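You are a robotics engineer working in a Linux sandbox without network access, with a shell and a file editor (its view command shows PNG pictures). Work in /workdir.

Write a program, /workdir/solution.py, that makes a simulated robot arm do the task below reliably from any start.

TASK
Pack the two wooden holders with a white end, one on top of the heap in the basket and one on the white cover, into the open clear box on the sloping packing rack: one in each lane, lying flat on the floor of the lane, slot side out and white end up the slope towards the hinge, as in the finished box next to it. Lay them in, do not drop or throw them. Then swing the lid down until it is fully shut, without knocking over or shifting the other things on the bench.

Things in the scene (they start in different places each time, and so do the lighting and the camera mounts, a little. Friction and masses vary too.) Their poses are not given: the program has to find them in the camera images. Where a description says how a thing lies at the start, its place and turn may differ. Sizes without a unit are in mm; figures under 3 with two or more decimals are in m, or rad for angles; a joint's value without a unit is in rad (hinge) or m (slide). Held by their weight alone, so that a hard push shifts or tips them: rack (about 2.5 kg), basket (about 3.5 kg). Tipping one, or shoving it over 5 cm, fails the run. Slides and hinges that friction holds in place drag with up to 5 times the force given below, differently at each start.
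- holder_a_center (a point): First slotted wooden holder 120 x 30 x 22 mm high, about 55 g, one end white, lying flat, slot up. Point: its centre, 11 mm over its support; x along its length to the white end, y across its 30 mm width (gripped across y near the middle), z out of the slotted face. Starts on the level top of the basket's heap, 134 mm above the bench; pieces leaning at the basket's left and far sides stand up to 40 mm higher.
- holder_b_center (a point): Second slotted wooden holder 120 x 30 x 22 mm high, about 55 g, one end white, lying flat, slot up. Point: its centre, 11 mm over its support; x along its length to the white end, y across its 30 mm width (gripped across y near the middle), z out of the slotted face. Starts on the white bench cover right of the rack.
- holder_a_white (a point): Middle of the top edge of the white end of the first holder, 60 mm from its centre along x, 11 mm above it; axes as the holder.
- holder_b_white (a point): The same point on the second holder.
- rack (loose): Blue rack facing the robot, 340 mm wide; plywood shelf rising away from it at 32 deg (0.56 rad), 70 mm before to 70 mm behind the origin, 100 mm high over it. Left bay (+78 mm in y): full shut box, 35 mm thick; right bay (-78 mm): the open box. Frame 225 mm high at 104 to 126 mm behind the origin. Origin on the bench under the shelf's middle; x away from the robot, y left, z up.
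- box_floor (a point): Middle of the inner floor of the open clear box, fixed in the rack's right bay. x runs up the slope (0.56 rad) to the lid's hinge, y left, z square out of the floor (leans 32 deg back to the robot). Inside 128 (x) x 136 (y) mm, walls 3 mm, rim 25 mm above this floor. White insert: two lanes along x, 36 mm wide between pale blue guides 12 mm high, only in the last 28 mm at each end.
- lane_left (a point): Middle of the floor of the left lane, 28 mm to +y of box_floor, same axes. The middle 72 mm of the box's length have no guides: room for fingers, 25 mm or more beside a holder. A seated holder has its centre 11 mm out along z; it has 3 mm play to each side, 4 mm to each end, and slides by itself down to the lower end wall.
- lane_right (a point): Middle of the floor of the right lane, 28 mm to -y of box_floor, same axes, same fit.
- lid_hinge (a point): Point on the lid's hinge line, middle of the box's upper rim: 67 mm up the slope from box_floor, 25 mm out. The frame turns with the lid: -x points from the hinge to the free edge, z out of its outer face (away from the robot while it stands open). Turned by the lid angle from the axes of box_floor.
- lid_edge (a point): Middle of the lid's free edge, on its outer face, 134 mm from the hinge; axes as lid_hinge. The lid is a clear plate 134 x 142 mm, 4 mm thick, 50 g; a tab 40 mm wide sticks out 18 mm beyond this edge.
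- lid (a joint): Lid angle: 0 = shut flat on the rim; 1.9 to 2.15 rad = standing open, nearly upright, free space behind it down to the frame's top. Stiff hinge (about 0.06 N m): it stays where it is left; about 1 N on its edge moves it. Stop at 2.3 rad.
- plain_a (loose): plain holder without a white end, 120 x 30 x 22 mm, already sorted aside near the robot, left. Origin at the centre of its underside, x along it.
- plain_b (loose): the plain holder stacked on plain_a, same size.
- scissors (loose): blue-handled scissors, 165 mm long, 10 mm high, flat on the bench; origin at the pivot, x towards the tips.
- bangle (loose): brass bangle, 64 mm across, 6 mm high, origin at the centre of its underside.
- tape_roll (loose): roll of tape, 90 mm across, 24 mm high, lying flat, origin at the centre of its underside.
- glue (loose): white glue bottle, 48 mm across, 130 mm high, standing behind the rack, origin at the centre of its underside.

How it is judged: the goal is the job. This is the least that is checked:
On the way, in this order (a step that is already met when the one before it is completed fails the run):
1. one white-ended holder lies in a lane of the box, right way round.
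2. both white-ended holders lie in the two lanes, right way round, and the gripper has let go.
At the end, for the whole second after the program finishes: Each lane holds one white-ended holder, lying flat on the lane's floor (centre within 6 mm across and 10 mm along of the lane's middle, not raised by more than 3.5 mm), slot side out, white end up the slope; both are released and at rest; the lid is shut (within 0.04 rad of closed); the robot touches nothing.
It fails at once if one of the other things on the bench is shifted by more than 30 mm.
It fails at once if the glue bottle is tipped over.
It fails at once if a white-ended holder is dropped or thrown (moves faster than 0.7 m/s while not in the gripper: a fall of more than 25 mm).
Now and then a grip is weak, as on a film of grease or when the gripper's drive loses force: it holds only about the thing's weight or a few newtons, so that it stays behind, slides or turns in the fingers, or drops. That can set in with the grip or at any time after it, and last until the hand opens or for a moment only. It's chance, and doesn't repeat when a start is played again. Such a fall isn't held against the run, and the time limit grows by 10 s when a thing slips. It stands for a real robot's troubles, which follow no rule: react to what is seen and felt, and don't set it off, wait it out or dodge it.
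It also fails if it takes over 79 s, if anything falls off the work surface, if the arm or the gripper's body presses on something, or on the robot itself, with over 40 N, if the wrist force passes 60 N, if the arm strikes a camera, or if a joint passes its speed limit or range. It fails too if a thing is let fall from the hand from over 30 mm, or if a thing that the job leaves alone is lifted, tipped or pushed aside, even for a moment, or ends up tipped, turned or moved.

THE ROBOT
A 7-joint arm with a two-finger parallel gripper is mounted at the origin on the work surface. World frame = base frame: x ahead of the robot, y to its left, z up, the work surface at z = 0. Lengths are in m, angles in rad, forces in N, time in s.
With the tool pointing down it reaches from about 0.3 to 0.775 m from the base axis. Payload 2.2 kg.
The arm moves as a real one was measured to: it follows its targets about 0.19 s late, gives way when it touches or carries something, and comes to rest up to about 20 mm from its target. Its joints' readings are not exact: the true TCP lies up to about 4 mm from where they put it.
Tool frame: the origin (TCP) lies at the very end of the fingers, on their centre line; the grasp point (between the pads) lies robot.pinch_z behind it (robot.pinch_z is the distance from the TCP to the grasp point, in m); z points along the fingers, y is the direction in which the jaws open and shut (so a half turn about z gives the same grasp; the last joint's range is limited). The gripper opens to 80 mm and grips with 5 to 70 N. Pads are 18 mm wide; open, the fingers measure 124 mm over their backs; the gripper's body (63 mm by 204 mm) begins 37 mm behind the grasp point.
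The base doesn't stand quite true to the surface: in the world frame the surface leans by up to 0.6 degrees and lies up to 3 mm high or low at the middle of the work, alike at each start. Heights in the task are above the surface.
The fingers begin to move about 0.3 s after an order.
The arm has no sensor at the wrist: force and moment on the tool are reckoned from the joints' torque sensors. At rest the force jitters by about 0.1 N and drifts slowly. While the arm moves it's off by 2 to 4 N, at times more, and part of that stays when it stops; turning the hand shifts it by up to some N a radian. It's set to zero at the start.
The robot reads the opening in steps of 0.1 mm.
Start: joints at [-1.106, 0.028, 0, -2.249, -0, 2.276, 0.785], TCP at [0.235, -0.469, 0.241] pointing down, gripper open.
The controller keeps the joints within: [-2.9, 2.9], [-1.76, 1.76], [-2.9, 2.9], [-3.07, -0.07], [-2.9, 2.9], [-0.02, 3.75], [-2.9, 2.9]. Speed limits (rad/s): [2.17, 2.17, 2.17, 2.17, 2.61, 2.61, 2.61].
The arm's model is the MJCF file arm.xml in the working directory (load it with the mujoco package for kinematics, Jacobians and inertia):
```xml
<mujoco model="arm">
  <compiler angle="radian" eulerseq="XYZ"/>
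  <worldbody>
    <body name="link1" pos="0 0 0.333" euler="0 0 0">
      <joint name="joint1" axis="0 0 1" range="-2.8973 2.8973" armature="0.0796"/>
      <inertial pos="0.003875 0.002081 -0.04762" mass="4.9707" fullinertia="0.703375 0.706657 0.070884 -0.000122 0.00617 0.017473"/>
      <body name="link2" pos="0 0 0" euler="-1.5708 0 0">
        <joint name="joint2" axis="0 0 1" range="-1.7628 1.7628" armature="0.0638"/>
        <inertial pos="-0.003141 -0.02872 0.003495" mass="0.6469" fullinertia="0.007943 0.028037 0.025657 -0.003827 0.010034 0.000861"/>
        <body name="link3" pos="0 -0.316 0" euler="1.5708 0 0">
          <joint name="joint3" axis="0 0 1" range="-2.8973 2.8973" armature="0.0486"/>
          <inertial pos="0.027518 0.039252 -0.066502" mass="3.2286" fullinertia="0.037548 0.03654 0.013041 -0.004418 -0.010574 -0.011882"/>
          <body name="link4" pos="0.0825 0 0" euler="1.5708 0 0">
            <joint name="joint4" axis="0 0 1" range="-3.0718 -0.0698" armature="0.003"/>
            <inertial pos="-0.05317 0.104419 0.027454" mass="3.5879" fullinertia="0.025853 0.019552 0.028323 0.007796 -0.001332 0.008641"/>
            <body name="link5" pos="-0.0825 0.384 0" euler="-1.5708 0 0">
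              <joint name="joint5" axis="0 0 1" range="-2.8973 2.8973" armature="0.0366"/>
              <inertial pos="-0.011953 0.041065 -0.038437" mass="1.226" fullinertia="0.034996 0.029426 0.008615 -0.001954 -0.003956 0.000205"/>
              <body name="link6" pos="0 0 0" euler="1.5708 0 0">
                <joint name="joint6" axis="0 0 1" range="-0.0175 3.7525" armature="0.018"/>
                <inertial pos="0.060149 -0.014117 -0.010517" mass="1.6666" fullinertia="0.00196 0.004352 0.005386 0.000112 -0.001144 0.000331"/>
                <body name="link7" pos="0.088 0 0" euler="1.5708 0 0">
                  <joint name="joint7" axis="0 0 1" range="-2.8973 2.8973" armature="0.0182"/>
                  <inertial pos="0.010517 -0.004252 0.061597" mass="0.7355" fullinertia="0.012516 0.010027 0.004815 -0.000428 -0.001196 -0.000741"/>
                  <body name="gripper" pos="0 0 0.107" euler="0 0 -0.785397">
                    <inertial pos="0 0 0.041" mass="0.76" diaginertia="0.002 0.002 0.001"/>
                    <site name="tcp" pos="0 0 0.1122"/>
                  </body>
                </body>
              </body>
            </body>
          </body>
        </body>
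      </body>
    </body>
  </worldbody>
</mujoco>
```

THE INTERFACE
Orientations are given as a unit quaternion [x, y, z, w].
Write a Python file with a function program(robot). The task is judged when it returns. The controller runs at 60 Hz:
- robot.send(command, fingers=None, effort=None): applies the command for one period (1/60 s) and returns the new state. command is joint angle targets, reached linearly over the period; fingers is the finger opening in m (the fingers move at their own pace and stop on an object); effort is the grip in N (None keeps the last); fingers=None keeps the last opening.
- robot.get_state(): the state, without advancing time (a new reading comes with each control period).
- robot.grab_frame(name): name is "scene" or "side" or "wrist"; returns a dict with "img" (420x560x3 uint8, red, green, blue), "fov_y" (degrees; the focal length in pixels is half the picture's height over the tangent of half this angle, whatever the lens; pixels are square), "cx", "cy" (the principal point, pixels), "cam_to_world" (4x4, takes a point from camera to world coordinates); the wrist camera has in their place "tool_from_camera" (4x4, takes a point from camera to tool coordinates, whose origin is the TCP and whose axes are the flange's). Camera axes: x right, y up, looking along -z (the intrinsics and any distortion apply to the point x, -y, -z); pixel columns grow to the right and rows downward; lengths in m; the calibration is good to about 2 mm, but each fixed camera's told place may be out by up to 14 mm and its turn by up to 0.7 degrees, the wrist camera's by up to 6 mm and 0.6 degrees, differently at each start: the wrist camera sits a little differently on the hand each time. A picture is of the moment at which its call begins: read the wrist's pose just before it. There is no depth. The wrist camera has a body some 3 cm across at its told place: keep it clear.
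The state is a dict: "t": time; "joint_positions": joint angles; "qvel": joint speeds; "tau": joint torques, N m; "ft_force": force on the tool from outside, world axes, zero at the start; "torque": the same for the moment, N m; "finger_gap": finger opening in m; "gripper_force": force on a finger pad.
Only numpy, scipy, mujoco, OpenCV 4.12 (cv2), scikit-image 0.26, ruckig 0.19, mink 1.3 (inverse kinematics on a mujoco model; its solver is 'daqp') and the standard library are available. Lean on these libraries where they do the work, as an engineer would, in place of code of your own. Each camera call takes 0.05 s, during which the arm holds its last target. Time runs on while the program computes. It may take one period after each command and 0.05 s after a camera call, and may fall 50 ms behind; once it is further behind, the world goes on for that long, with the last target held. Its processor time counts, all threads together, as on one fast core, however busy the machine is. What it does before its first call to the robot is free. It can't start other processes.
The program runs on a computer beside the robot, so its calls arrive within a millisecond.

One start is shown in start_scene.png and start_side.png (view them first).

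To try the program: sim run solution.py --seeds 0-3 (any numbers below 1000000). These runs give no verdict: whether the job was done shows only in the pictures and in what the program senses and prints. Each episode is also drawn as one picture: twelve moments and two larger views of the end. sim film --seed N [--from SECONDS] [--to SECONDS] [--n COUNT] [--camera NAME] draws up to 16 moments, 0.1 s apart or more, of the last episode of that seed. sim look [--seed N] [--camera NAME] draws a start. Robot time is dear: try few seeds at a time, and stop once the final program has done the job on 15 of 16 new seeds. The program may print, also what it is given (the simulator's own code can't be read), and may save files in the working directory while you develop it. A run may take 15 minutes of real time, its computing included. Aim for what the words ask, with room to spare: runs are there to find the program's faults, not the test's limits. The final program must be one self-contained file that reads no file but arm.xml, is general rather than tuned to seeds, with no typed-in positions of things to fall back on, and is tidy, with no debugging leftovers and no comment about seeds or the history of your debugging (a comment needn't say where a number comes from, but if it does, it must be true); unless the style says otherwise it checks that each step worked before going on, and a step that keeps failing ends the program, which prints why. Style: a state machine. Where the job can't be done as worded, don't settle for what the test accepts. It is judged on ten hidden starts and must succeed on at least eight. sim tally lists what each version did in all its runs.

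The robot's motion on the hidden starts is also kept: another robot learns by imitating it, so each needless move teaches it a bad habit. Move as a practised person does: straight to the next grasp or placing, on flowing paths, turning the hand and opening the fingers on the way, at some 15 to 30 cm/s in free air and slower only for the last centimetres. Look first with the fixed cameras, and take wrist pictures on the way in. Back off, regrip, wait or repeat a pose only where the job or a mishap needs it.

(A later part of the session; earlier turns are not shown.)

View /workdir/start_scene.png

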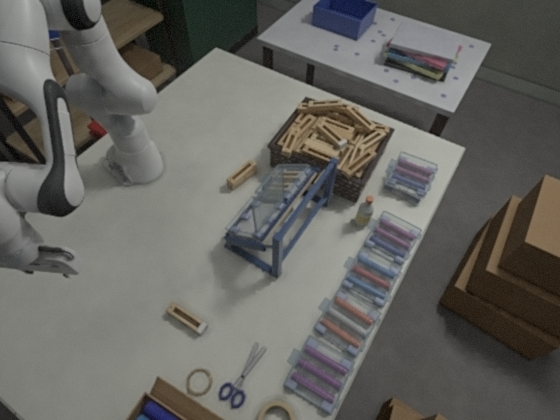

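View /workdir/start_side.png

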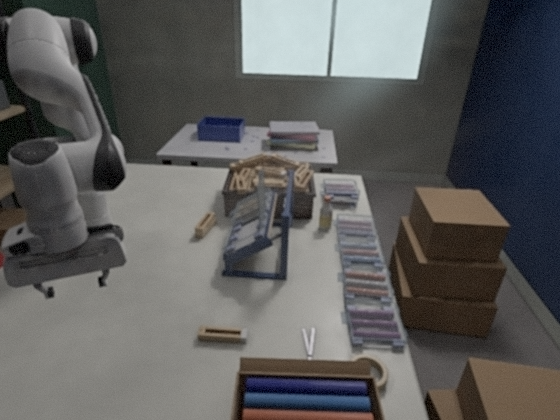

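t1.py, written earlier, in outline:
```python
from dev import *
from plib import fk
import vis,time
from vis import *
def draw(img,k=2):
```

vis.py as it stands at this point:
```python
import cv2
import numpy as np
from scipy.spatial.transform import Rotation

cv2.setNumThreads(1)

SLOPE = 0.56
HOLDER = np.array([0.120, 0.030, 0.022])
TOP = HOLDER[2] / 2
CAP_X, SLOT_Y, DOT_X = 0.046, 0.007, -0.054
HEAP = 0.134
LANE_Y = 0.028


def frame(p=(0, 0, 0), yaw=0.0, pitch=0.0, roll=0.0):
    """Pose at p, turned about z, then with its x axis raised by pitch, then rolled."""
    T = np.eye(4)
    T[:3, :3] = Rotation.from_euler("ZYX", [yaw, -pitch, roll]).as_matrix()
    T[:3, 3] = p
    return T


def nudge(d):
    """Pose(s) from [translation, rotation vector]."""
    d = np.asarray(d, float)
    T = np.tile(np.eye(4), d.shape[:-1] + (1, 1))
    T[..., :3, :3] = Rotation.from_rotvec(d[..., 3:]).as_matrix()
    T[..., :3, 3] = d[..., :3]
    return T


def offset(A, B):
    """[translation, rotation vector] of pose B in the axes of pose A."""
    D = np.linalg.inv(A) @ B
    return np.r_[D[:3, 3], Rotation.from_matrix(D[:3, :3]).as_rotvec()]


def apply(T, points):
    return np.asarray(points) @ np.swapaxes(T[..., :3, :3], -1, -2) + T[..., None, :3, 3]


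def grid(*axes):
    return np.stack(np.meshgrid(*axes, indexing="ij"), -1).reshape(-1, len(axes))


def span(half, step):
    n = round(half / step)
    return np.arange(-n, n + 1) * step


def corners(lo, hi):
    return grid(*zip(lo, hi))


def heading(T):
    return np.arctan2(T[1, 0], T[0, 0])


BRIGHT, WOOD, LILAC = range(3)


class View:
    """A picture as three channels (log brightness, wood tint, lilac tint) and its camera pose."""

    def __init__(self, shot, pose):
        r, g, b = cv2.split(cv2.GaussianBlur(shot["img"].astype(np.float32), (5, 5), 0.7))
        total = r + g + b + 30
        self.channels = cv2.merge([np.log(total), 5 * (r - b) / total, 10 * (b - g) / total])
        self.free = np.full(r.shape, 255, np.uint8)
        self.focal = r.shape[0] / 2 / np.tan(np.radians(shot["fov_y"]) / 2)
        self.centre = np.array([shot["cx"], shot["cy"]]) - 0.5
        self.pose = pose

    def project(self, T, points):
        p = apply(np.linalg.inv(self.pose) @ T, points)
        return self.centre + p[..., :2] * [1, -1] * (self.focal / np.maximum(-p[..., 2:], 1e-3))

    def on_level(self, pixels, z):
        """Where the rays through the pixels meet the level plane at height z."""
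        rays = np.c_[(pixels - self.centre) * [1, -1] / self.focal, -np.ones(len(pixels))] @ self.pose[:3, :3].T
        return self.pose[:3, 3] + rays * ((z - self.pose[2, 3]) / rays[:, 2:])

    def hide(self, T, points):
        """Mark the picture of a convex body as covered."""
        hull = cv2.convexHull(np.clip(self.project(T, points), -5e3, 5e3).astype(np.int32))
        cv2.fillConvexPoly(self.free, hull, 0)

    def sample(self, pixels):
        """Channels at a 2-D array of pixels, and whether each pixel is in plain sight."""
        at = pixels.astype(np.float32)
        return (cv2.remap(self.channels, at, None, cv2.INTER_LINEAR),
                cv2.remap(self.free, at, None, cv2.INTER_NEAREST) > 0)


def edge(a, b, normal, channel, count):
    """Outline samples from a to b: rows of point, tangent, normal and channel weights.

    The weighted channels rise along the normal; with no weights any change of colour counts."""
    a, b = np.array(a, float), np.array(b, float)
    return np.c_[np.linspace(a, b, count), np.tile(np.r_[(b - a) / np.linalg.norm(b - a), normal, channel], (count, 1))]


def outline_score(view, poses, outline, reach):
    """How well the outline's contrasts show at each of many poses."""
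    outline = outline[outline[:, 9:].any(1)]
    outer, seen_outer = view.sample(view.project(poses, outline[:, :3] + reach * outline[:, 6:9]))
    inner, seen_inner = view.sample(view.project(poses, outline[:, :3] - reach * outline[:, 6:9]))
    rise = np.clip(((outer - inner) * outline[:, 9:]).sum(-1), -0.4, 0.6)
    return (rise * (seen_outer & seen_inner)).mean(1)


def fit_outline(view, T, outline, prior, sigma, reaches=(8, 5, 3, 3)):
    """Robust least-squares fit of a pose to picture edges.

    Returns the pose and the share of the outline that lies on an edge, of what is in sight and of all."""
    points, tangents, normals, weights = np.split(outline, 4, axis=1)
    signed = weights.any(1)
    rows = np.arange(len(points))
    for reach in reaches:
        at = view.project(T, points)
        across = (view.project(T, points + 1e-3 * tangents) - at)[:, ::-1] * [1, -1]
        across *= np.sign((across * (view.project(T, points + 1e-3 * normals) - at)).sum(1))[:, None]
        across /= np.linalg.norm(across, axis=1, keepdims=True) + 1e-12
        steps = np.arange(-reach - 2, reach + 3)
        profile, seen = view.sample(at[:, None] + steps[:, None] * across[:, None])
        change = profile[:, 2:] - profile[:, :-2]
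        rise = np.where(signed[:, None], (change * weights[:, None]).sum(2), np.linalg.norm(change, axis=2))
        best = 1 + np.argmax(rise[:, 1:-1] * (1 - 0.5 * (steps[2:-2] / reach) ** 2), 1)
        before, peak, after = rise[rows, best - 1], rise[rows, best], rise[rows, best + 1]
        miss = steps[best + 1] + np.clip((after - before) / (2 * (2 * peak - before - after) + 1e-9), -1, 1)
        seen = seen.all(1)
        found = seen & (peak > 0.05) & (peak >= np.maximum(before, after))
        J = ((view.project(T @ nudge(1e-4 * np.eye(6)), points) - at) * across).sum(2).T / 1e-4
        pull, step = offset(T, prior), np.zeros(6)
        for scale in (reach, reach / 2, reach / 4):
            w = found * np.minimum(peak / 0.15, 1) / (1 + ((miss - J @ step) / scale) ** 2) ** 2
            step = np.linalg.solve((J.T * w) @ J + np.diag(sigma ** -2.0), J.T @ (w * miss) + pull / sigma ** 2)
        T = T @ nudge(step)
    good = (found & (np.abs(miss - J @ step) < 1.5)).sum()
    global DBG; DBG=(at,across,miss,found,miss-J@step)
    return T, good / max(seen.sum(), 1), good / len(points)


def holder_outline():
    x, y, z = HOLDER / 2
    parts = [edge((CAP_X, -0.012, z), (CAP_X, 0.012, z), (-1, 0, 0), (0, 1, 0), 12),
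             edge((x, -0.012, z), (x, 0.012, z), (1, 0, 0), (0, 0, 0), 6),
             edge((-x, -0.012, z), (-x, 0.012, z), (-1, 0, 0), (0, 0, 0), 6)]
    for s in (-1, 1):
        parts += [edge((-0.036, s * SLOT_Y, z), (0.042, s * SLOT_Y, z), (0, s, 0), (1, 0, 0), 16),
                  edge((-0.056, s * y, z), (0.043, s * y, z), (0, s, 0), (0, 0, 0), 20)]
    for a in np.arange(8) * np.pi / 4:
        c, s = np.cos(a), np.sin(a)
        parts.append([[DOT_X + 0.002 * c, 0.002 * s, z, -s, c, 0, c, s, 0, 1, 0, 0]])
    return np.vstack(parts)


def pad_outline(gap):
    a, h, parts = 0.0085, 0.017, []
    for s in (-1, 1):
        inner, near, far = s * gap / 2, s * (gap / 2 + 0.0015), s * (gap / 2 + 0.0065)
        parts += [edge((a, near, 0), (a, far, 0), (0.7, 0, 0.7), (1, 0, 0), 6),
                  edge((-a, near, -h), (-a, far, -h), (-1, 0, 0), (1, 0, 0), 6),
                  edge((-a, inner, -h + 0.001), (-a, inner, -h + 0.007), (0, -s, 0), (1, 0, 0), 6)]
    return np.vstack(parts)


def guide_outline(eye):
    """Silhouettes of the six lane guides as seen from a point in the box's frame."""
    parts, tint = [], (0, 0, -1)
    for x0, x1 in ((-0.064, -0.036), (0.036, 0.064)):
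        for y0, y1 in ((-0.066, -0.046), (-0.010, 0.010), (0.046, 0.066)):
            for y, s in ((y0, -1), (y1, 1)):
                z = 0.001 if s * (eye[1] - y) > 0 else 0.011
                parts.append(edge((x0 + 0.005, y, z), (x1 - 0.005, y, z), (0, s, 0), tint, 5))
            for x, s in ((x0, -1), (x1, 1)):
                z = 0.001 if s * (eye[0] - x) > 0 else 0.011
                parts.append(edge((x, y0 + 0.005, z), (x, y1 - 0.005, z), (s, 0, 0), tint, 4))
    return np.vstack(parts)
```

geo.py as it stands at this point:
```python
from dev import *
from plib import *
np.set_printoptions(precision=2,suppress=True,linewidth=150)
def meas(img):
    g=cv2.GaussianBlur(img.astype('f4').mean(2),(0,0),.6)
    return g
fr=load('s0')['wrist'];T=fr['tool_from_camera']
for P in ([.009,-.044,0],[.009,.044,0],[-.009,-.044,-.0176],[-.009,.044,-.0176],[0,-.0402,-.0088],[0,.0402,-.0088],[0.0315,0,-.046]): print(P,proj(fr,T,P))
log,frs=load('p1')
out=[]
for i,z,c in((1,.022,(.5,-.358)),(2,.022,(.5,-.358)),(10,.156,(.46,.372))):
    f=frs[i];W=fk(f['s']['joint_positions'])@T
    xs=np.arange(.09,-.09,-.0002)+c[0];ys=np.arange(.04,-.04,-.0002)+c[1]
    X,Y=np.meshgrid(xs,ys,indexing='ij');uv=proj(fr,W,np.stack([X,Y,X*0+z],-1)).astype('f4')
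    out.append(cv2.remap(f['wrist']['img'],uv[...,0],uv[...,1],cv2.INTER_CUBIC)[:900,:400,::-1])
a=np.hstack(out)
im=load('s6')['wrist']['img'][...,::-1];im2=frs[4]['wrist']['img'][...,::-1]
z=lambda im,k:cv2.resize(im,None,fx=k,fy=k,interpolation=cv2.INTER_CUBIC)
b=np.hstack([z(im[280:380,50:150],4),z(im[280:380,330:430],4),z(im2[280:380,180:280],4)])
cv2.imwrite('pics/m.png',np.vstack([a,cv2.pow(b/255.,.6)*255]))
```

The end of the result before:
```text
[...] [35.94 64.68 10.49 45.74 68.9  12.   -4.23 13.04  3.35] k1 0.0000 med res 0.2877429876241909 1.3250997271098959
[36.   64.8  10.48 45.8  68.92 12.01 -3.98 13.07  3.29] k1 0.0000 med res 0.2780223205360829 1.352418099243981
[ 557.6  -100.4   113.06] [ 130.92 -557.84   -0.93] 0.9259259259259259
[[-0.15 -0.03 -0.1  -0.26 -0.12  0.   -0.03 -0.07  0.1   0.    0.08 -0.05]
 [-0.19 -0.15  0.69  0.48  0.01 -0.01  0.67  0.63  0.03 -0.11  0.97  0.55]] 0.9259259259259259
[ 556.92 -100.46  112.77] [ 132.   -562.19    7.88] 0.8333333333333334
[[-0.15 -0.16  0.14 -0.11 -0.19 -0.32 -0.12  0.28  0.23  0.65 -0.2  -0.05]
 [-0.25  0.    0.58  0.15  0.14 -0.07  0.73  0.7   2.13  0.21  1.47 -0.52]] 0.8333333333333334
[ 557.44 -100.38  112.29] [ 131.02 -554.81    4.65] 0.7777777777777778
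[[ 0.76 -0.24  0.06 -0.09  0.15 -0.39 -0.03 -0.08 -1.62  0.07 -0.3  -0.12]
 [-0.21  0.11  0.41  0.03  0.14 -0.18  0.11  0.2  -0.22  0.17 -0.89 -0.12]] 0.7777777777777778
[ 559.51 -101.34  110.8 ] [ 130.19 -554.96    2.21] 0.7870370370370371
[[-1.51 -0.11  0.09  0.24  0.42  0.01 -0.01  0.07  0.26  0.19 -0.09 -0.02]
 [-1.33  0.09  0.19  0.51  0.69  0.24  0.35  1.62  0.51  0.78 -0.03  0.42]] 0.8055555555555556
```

```bash
cd /workdir; python - <<'E'
import re
s=open('vis.py').read()
s=s.replace('''        self.channels = cv2.merge([np.log(total), 5 * (r - b) / total, 10 * (b - g) / total])''','''        soft = cv2.GaussianBlur(total, (7, 7), 1.5)
        self.channels = cv2.merge([np.log(total), 5 * (r - b) / soft, 10 * (b - g) / soft])''')
s=s.replace('''        best = 1 + np.argmax(rise[:, 1:-1] * (1 - 0.5 * (steps[2:-2] / reach) ** 2), 1)
''','''        crests = rise[:, 1:-1] * (rise[:, 1:-1] >= np.maximum(rise[:, :-2], rise[:, 2:]))
        best = 1 + np.argmax(crests * (1 - 0.5 * (steps[2:-2] / reach) ** 2), 1)
''')
s=s[:s.index('def pad_outline')]+'''def pad_outline(gap):
    """Silhouettes of the two finger pads in the tool frame."""
    parts, dark = [], (1, 0, 0)
    for s in (-1, 1):
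        face, near, far = s * (gap / 2 + np.array([0, 0.0015, 0.0065]))
        parts += [edge((0.0091, near, -0.0039), (0.0091, far, -0.0037), (0.7, 0, 0.7), dark, 6),
                  edge((-0.0091, near, -0.0165), (-0.0091, far, -0.0165), (-1, 0, 0), dark, 6),
                  edge((-0.0082, face, -0.016), (-0.0082, face, -0.0115), (0, -s, 0), dark, 5),
                  edge((-0.0025, face, -0.0003), (-0.005, face, -0.0003), (0, -s, 0), dark, 4)]
    return np.vstack(parts)


def guide_outline(eye):
    """Silhouettes of the six rounded lane guides as seen from a point in the box's frame."""
    parts, lilac = [], (0, 0, -1)
    for x0, x1 in ((-0.0643, -0.0357), (0.0357, 0.0643)):
        for y0, y1 in ((-0.068, -0.0457), (-0.0102, 0.0102), (0.0457, 0.068)):
            for y, s in ((y0, -1), (y1, 1)):
                z = 0.0045 if s * (eye[1] - y) > 0 else 0.0085
                parts.append(edge((x0 + 0.006, y, z), (x1 - 0.006, y, z), (0, s, 0), lilac, 5))
            for x, s in ((x0, -1), (x1, 1)):
                z = 0.0045 if s * (eye[0] - x) > 0 else 0.0085
                parts.append(edge((x, y0 + 0.006, z), (x, y1 - 0.006, z), (s, 0, 0), lilac, 4))
    return np.vstack(parts)


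def level_poses(xyz, yaws):
    return nudge(np.c_[np.repeat(xyz, len(yaws), 0), np.zeros((len(xyz) * len(yaws), 2)), np.tile(yaws, len(xyz))])


RACK_BARS = np.vstack([np.linspace((0.115, -0.16, 0.214), (0.115, 0.16, 0.214), 16),
                       np.linspace((0.115, -0.16, 0.01), (0.115, -0.16, 0.2), 10),
                       np.linspace((0.115, 0.16, 0.01), (0.115, 0.16, 0.2), 8),
                       np.linspace((-0.06, -0.16, 0.01), (0.1, -0.16, 0.01), 8)])


def find_rack(view):
    """Pose of the rack from its blue frame, or None."""
    blue = np.clip(-view.channels[..., WOOD], 0, 0.7)
    count, _, stats, middles = cv2.connectedComponentsWithStats(cv2.dilate((blue > 0.55).astype(np.uint8), None))
    blobs = view.on_level(middles, 0.11)
    near = np.linalg.norm(blobs[:, :2], axis=1) < REACH
    near[0] = False
    if not near.any():
        return None
    x, y, _ = blobs[np.argmax(stats[:, cv2.CC_STAT_AREA] * near)]
    T = frame((x - 0.07, y, 0))
    for half, step, turn, turn_step in ((0.108, 0.012, 0.6, 0.075), (0.012, 0.003, 0.075, 0.015)):
        poses = T @ level_poses(grid(span(half, step), span(half, step), [0]), span(turn, turn_step))
        at = view.project(poses, RACK_BARS).astype(np.float32)
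        score = cv2.remap(cv2.GaussianBlur(blue, (0, 0), step * 200), at, None, cv2.INTER_LINEAR).mean(1)
        T = poses[np.argmax(score)]
    return T, score.max()


REACH = 0.8
HOLDER_PATCHES = [grid([0.053], [-0.008, 0, 0.008], [TOP]),
                  grid([-0.05], [-0.008, 0, 0.008], [TOP]),
                  grid([-0.03, -0.01, 0.01, 0.03], [-0.011], [TOP]),
                  grid([-0.03, -0.01, 0.01, 0.03], [0.011], [TOP]),
                  grid([-0.03, -0.01, 0.01, 0.03], [0], [TOP])]


def holder_score(view, poses):
    """How much the picture looks like a slot-up holder with a white end at each pose (0 to 1)."""
    values, _ = view.sample(view.project(poses, np.vstack(HOLDER_PATCHES)))
    cap, butt, right, left, slot = np.split(values, np.cumsum([len(p) for p in HOLDER_PATCHES])[:-1], axis=1)
    wooden = np.clip(np.hstack([butt, right, left, slot])[..., WOOD] / 0.55, 0, 1).mean(1)
    white = np.clip(1 - np.abs(cap[..., WOOD]) / 0.6, 0, 1).mean(1)
    rails = np.minimum(right, left)[..., BRIGHT]
    slotted = np.tanh((rails - slot[..., BRIGHT]) / 0.3).mean(1).clip(0)
    light = np.clip(1 + (cap[..., BRIGHT].mean(1) - rails.mean(1)) / 0.5, 0, 1)
    return wooden ** 3 * white * slotted * light


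def find_holder(view, xy, support, step=0.004):
    """Best pose and score of a holder lying on the level `support` with its white end at one of the places xy."""
    caps = np.c_[xy, np.full(len(xy), support + 2 * TOP)]
    ring = 0.02 * np.array([(np.cos(a), np.sin(a), 0) for a in np.arange(8) * np.pi / 4])
    values, seen = view.sample(view.project(np.eye(4), caps[:, None] + np.vstack([np.zeros(3), ring])))
    wood = values[..., WOOD]
    caps = caps[seen[:, 0] & (np.abs(wood[:, 0]) < 0.4) & (wood.max(1) > 0.55)]
    if not len(caps):
        return None, 0.0
    poses = level_poses(caps, np.arange(48) * np.pi / 24) @ frame((-0.053, 0, -TOP))
    score = np.concatenate([holder_score(view, part) for part in np.array_split(poses, len(poses) // 8000 + 1)])
    poses = poses[np.argmax(score)] @ level_poses(grid(span(0.006, 0.002), span(0.003, 0.001), [0]), span(0.09, 0.03))
    score = holder_score(view, poses)
    return poses[np.argmax(score)], score.max(), len(caps)
'''
s=s.replace('CAP_X, SLOT_Y, DOT_X = 0.046, 0.007, -0.054','CAP_X, SLOT_Y, DOT_X = 0.046, 0.0068, -0.0542')
open('vis.py','w').write(s)
E
cat > t3.py <<'E'
from t1 import *
ims=[]
for s in range(12):
    d=load(f's{s}');t0=time.process_time();v=View(d['scene'],d['scene']['cam_to_world']);t1=time.process_time()
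    R,sc=find_rack(v);t2=time.process_time()
    B,sb,nb=find_holder(v,apply(R,grid(np.arange(-.25,.2,.005),np.arange(-.55,-.19,.005),[0]))[:,:2],0);t3=time.process_time()
    A,sa,na=find_holder(v,apply(R,grid(np.arange(-.2,.2,.005),np.arange(.2,.6,.005),[0]))[:,:2],HEAP);t4=time.process_time()
    f=lambda T:np.r_[T[:2,3],heading(T)]
    print(s,f(R),'%.2f'%sc,'B',f(B),'%.2f'%sb,nb,'A',f(A),'%.2f'%sa,na,np.diff([t0,t1,t2,t3,t4]),f(np.linalg.inv(R)@B),f(np.linalg.inv(R)@A))
    k=2;im=cv2.resize(d['scene']['img'][...,::-1],None,fx=k,fy=k,interpolation=cv2.INTER_CUBIC)
    for T,P in((R,RACK_BARS),(A,np.vstack(HOLDER_PATCHES[:1]+HOLDER_PATCHES[4:])),(B,np.vstack(HOLDER_PATCHES[:1]+HOLDER_PATCHES[4:]))):
        for p in v.project(T,P): cv2.circle(im,tuple(((p+.5)*k).astype(int)),1,(0,0,255),-1)
    ims.append(im[140:740,280:740])
cv2.imwrite('pics/m.png',np.vstack([np.hstack(ims[i*4:i*4+4]) for i in range(3)]))
E
OMP_NUM_THREADS=1 python t3.py
```

View /workdir/pics/m.png

```text
0 [ 0.56  0.04 -0.15] 0.35 B [ 0.56 -0.52  0.83] 0.08 117 A [ 0.46  0.46 -0.3 ] 0.43 140 [0.01 0.02 0.01 0.01] [ 0.09 -0.56  0.98] [-0.17  0.4  -0.15]
1 [ 0.56 -0.01  0.15] 0.54 B [ 0.51 -0.36  0.04] 0.75 363 A [0.46 0.37 0.13] 0.54 504 [0.   0.02 0.03 0.04] [-0.1  -0.34 -0.11] [-0.04  0.4  -0.02]
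2 [ 0.56 -0.29  0.09] 0.21 B [ 0.57 -0.52 -3.08] 0.33 195 A [ 0.43  0.05 -1.57] 0.39 406 [0.   0.02 0.02 0.03] [-0.01 -0.23  3.11] [-0.1   0.35 -1.66]
3 [ 0.58 -0.29  0.07] 0.20 B [ 0.58 -0.52 -3.08] 0.28 206 A [0.4  0.05 1.92] 0.52 341 [0.   0.02 0.02 0.02] [-0.02 -0.23  3.13] [-0.16  0.36  1.85]
4 [ 0.61 -0.01 -0.12] 0.34 B [ 0.47 -0.31 -0.32] 0.56 324 A [ 0.53  0.31 -0.13] 0.66 113 [0.   0.02 0.02 0.01] [-0.1  -0.31 -0.2 ] [-0.11  0.31 -0.01]
5 [ 0.6   0.07 -0.06] 0.54 B [ 0.44 -0.28  0.58] 0.81 207 A [ 0.39  0.43 -0.36] 0.65 395 [0.   0.02 0.02 0.03] [-0.13 -0.36  0.64] [-0.23  0.35 -0.3 ]
Traceback (most recent call last):
  File "/workdir/t3.py", line 5, in <module>
    R,sc=find_rack(v);t2=time.process_time()
    ^^^^
TypeError: cannot unpack non-iterable NoneType object
```

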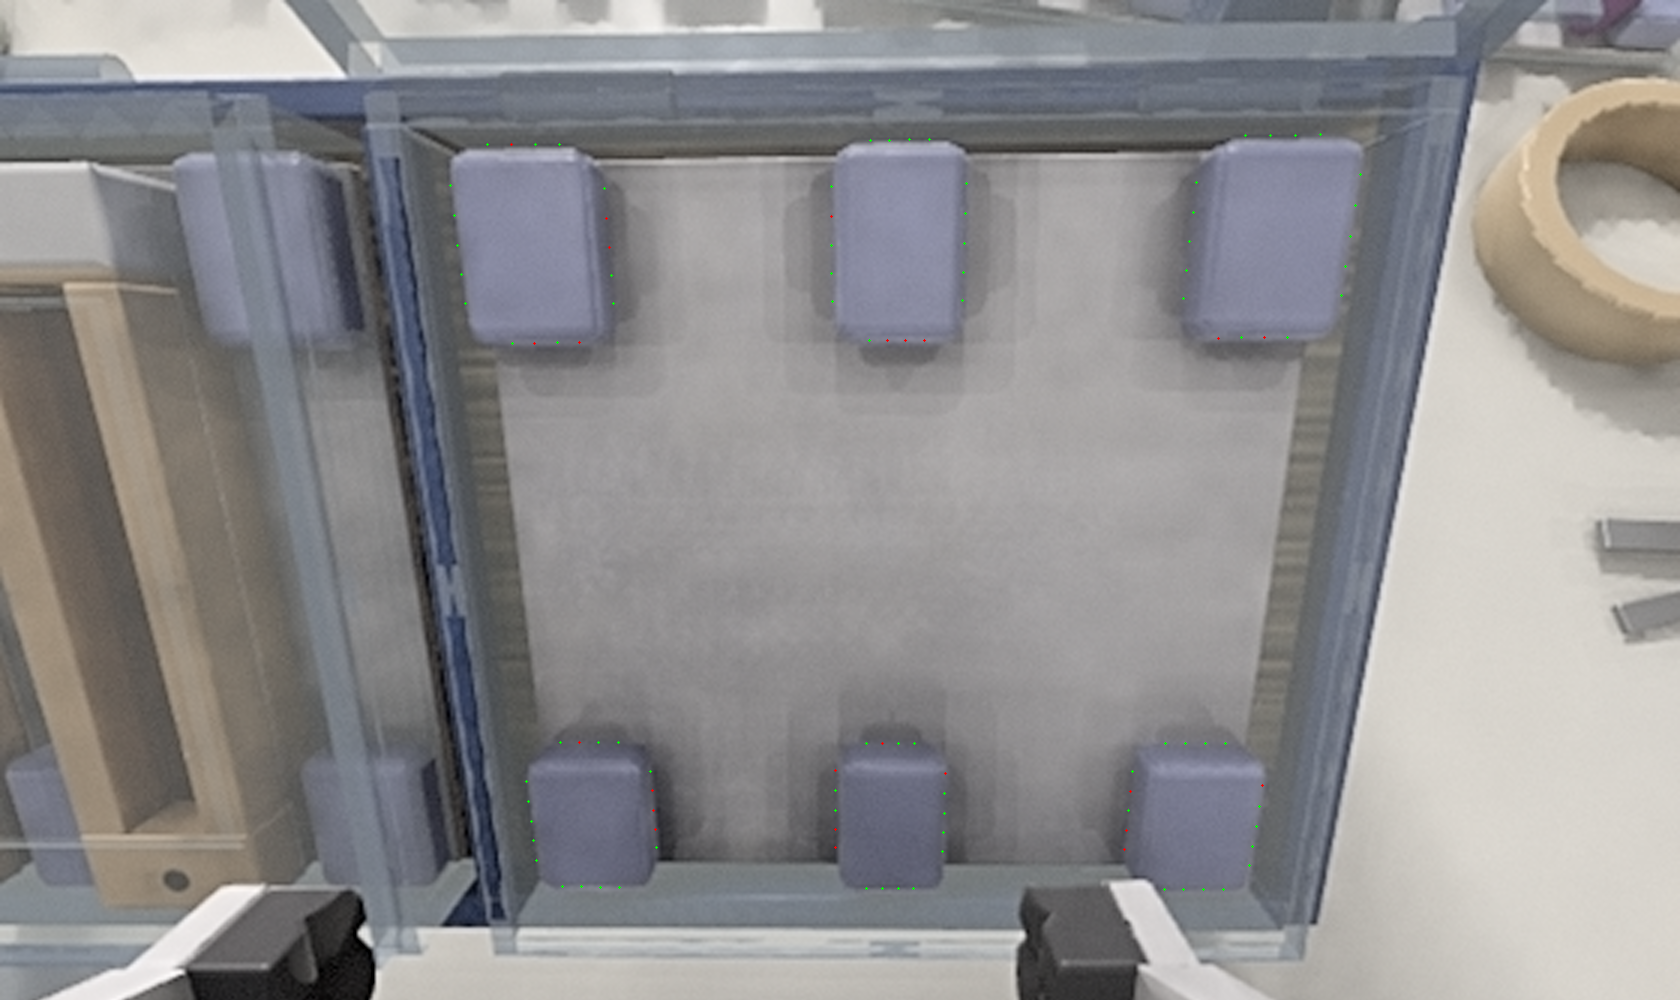

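```bash
cd /workdir; cat > t4.py <<'E'
from t1 import *
ims=[]
for s in (0,2,3,6,9,10):
    d=load(f's{s}');v=View(d['scene'],d['scene']['cam_to_world'])
    w=v.channels[...,1];print(np.median(w[150:350,100:200]),np.percentile(w[170:290,220:340],[.5,2,5]),np.percentile(w[90:150,260:350],[50,80]))
    ims.append(np.hstack([d['scene']['img'][60:380,140:440,::-1],cv2.cvtColor(np.clip(128+w*120,0,255).astype('u1'),cv2.COLOR_GRAY2BGR)[60:380,140:440]]))
cv2.imwrite('pics/m.png',cv2.resize(np.vstack([np.hstack(ims[i*2:i*2+2]) for i in range(3)]),None,fx=1.5,fy=1.5,interpolation=cv2.INTER_CUBIC))
E
python t4.py
```

View /workdir/pics/m.png

```text
0.0638183 [-0.54 -0.48 -0.41] [0.4  0.51]
0.114120334 [-0.74 -0.53 -0.43] [0.62 0.76]
0.11964996 [-0.81 -0.61 -0.5 ] [0.57 0.7 ]
0.11466262 [-0.42 -0.35 -0.27] [0.53 0.64]
0.087291434 [-0.88 -0.68 -0.57] [0.6  0.71]
0.08167085 [-0.52 -0.44 -0.37] [0.46 0.56]
```

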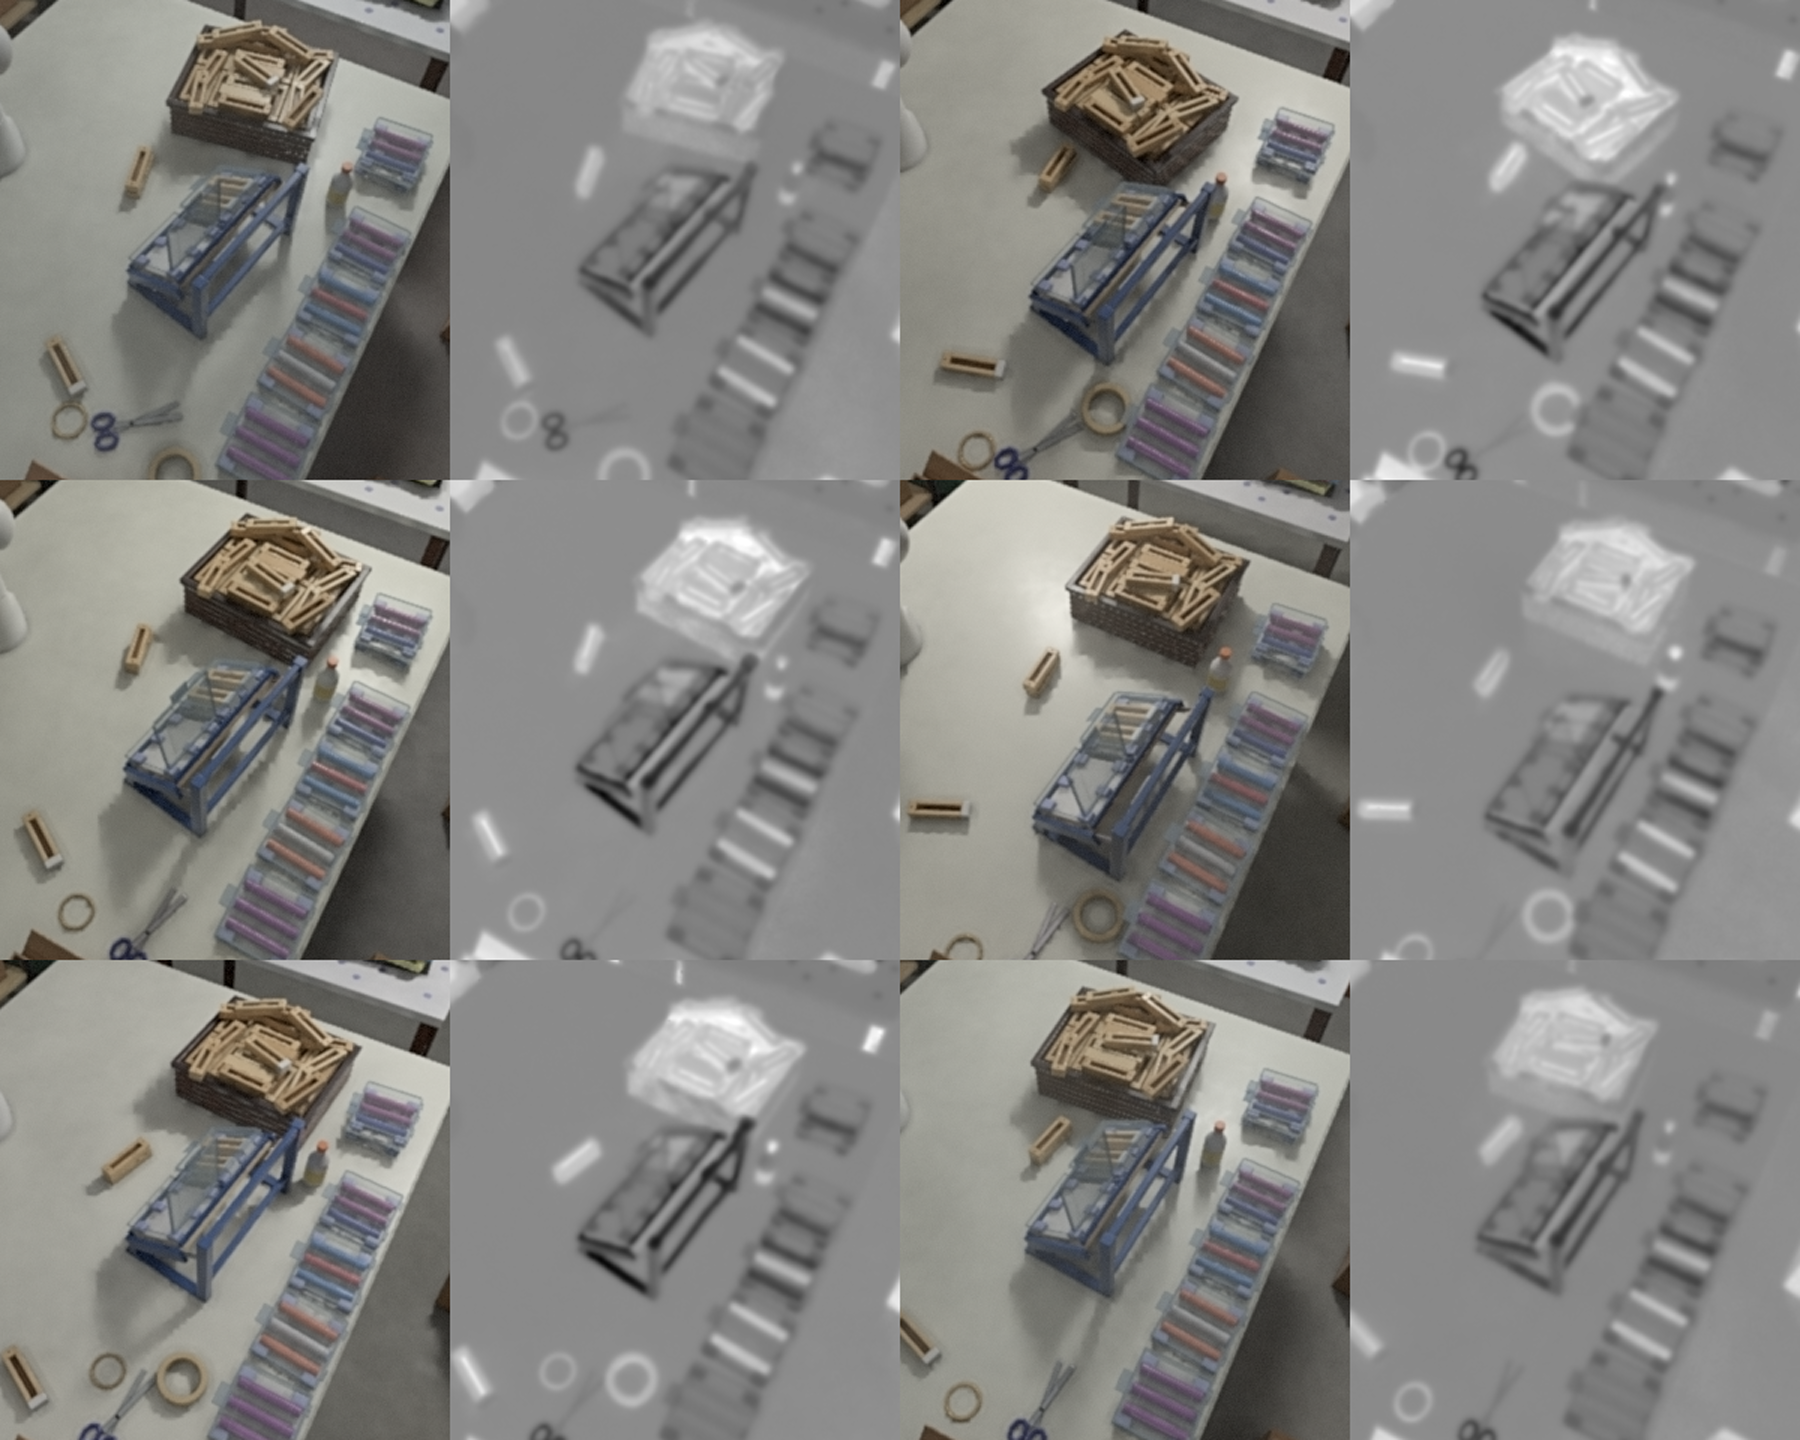

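```bash
cd /workdir; python - <<'E'
s=open('vis.py').read()
s=s[:s.index('RACK_BARS =')]+'''REACH = 0.8
RACK_BARS = np.vstack([np.linspace((0.115, -0.16, 0.214), (0.115, 0.16, 0.214), 12),
                       np.linspace((0.115, -0.16, 0.02), (0.115, -0.16, 0.19), 6),
                       np.linspace((0.115, 0.16, 0.02), (0.115, 0.16, 0.19), 5),
                       np.linspace((0.115, -0.12, 0.03), (0.115, 0.12, 0.03), 6),
                       np.linspace((-0.06, -0.16, 0.01), (0.1, -0.16, 0.01), 6),
                       np.linspace((-0.07, -0.165, 0.06), (0.06, -0.165, 0.14), 6)])
RACK_MARGIN = np.vstack([np.linspace((-0.08, -0.2, 0), (0.12, -0.2, 0), 6),
                         np.linspace((0.16, -0.17, 0), (0.16, 0.15, 0), 6),
                         np.linspace((-0.125, -0.17, 0.06), (-0.125, 0.15, 0.06), 6)])


def find_rack(view):
    """Pose of the rack, which faces the robot, from its blue frame, and how well it matches (0 to 1)."""
    blue = np.clip(np.median(view.channels[::4, ::4, WOOD]) - view.channels[..., WOOD], 0, None)
    blue = np.minimum(blue / np.percentile(blue[::2, ::2], 99), 1)
    poses = level_poses(grid(np.arange(0.35, REACH - 0.05, 0.02), span(0.3, 0.02), [0]), span(0.5, 0.1))
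    for blur, step, turn in ((3.0, 0.006, 0.03), (1.0, 0.002, 0.01), (0.5, 0.002, 0.01)):
        at = view.project(poses, np.vstack([RACK_BARS, RACK_MARGIN])).astype(np.float32)
        tint = cv2.remap(cv2.GaussianBlur(blue, (0, 0), blur), at, None, cv2.INTER_LINEAR)
        score = tint[:, :len(RACK_BARS)].mean(1) - tint[:, len(RACK_BARS):].mean(1)
        best = poses[np.argmax(score)]
        poses = best @ level_poses(grid(span(4 * step, step), span(4 * step, step), [0]), span(4 * turn, turn))
    return best, score.max()


HOLDER_PATCHES = [grid([0.053], [-0.007, 0, 0.007], [TOP]),
                  grid([-0.049], [-0.008, 0, 0.008], [TOP]),
                  grid([-0.03, -0.01, 0.01, 0.03], [-0.011], [TOP]),
                  grid([-0.03, -0.01, 0.01, 0.03], [0.011], [TOP]),
                  grid([-0.03, -0.01, 0.01, 0.03], [0], [TOP])]
RING = np.array([(np.cos(a), np.sin(a), 0) for a in np.arange(12) * np.pi / 6])


def holder_score(view, poses):
    """How much the picture looks like a slot-up holder with a white end at each pose (0 to 1)."""
    values, _ = view.sample(view.project(poses, np.vstack(HOLDER_PATCHES)))
    cap, butt, right, left, slot = np.split(values, np.cumsum([len(p) for p in HOLDER_PATCHES])[:-1], axis=1)
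    body = np.hstack([butt, right, left, slot])[..., WOOD]
    tint = np.maximum(body.mean(1, keepdims=True), 0.45)
    wooden = np.clip(body / (0.8 * tint), 0, 1).mean(1)
    white = np.clip(1 - np.abs(cap[..., WOOD]) / tint, 0, 1).mean(1)
    rails = np.minimum(right, left)[..., BRIGHT]
    slotted = np.tanh((rails - slot[..., BRIGHT]) / 0.25).mean(1).clip(0)
    light = np.clip(1 + (cap[..., BRIGHT].mean(1) - rails.mean(1)) / 0.5, 0, 1)
    return wooden ** 4 * white * slotted * light


def find_holder(view, xy, support, bedded=False):
    """Best pose and score of a holder lying on the level `support` with its white end at one of the places xy.

    A bedded holder has wood all round its white end."""
    caps = np.c_[xy, np.full(len(xy), support + 2 * TOP)]
    values, seen = view.sample(view.project(np.eye(4), caps[:, None] + np.vstack([np.zeros(3), 0.025 * RING])))
    centre, around = values[:, 0, WOOD], values[:, 1:, WOOD]
    tint = np.percentile(around, 15, axis=1) if bedded else around.max(1)
    caps = caps[seen[:, 0] & (tint > 0.25) & (np.abs(centre) < 0.7 * tint)]
    if not len(caps):
        return None, 0.0,0
    poses = level_poses(caps, np.arange(48) * np.pi / 24) @ frame((-0.053, 0, -TOP))
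    score = np.concatenate([holder_score(view, part) for part in np.array_split(poses, len(poses) // 8000 + 1)])
    poses = poses[np.argmax(score)] @ level_poses(grid(span(0.006, 0.002), span(0.003, 0.001), [0]), span(0.09, 0.03))
    score = holder_score(view, poses)
    return poses[np.argmax(score)], score.max(), len(caps)
'''
open('vis.py','w').write(s)
E
sed -i 's/\[:,:2\],HEAP)/[:,:2],HEAP,True)/; s/np.arange(-.2,.2,.005),np.arange(.2,.6,.005)/np.arange(-.3,.2,.005),np.arange(.2,.6,.005)/' t3.py; OMP_NUM_THREADS=1 python t3.py
```

View /workdir/pics/m.png

```text
0 [ 0.56  0.04 -0.15] 0.41 B [ 0.46 -0.33 -0.46] 0.80 857 A [ 0.46  0.46 -0.32] 0.70 23 [0.01 0.04 0.05 0.01] [-0.04 -0.38 -0.31] [-0.16  0.4  -0.17]
1 [ 0.56 -0.02  0.14] 0.71 B [ 0.51 -0.36  0.03] 0.90 1522 A [0.46 0.37 0.13] 0.62 23 [0.   0.03 0.09 0.01] [-0.09 -0.33 -0.11] [-0.04  0.4  -0.01]
2 [ 0.6  -0.01 -0.12] 0.37 B [ 0.5  -0.33  0.36] 0.88 1416 A [ 0.45  0.35 -0.59] 0.71 21 [0.   0.02 0.08 0.01] [-0.07 -0.33  0.48] [-0.2   0.34 -0.47]
3 [ 0.59 -0.02 -0.11] 0.63 B [ 0.44 -0.36 -0.45] 0.83 1144 A [ 0.54  0.36 -0.29] 0.68 19 [0.   0.02 0.07 0.01] [-0.11 -0.36 -0.34] [-0.08  0.37 -0.18]
4 [ 0.61 -0.01 -0.12] 0.42 B [ 0.47 -0.31 -0.32] 0.83 1346 A [ 0.53  0.31 -0.13] 0.68 19 [0.   0.02 0.08 0.01] [-0.1  -0.31 -0.2 ] [-0.11  0.31 -0.01]
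5 [ 0.6   0.07 -0.06] 0.73 B [ 0.44 -0.28  0.55] 0.88 1238 A [ 0.39  0.43 -0.36] 0.71 18 [0.   0.02 0.07 0.01] [-0.13 -0.36  0.61] [-0.23  0.34 -0.3 ]
6 [ 0.63 -0.05 -0.02] 0.66 B [ 0.38 -0.28  0.49] 0.85 1314 A [0.5  0.39 0.36] 0.56 21 [0.   0.02 0.08 0.01] [-0.25 -0.24  0.51] [-0.14  0.43  0.38]
7 [ 0.54 -0.04 -0.02] 0.74 B [ 0.41 -0.29 -0.29] 0.84 1225 A [0.48 0.32 0.36] 0.55 17 [0.   0.03 0.07 0.01] [-0.12 -0.25 -0.27] [-0.06  0.36  0.38]
8 [ 0.56 -0.02  0.08] 0.59 B [ 0.47 -0.37 -0.03] 0.90 1257 A [ 0.51  0.31 -0.33] 0.68 17 [0.   0.03 0.08 0.01] [-0.12 -0.34 -0.11] [-0.02  0.34 -0.41]
9 [ 0.57  0.06 -0.08] 0.80 B [ 0.47 -0.41 -0.39] 0.87 1318 A [ 0.53  0.43 -0.36] 0.75 27 [0.   0.02 0.07 0.01] [-0.06 -0.48 -0.31] [-0.06  0.36 -0.28]
10 [ 0.58  0.05 -0.04] 0.75 B [ 0.42 -0.37 -0.26] 0.86 951 A [0.48 0.4  0.39] 0.65 20 [0.   0.03 0.06 0.01] [-0.14 -0.43 -0.22] [-0.11  0.35  0.43]
11 [ 0.57 -0.06 -0.13] 0.61 B [ 0.53 -0.36  0.36] 0.89 1294 A [ 0.45  0.43 -0.03] 0.71 25 [0.   0.02 0.07 0.01] [-0.   -0.31  0.49] [-0.19  0.47  0.1 ]
```

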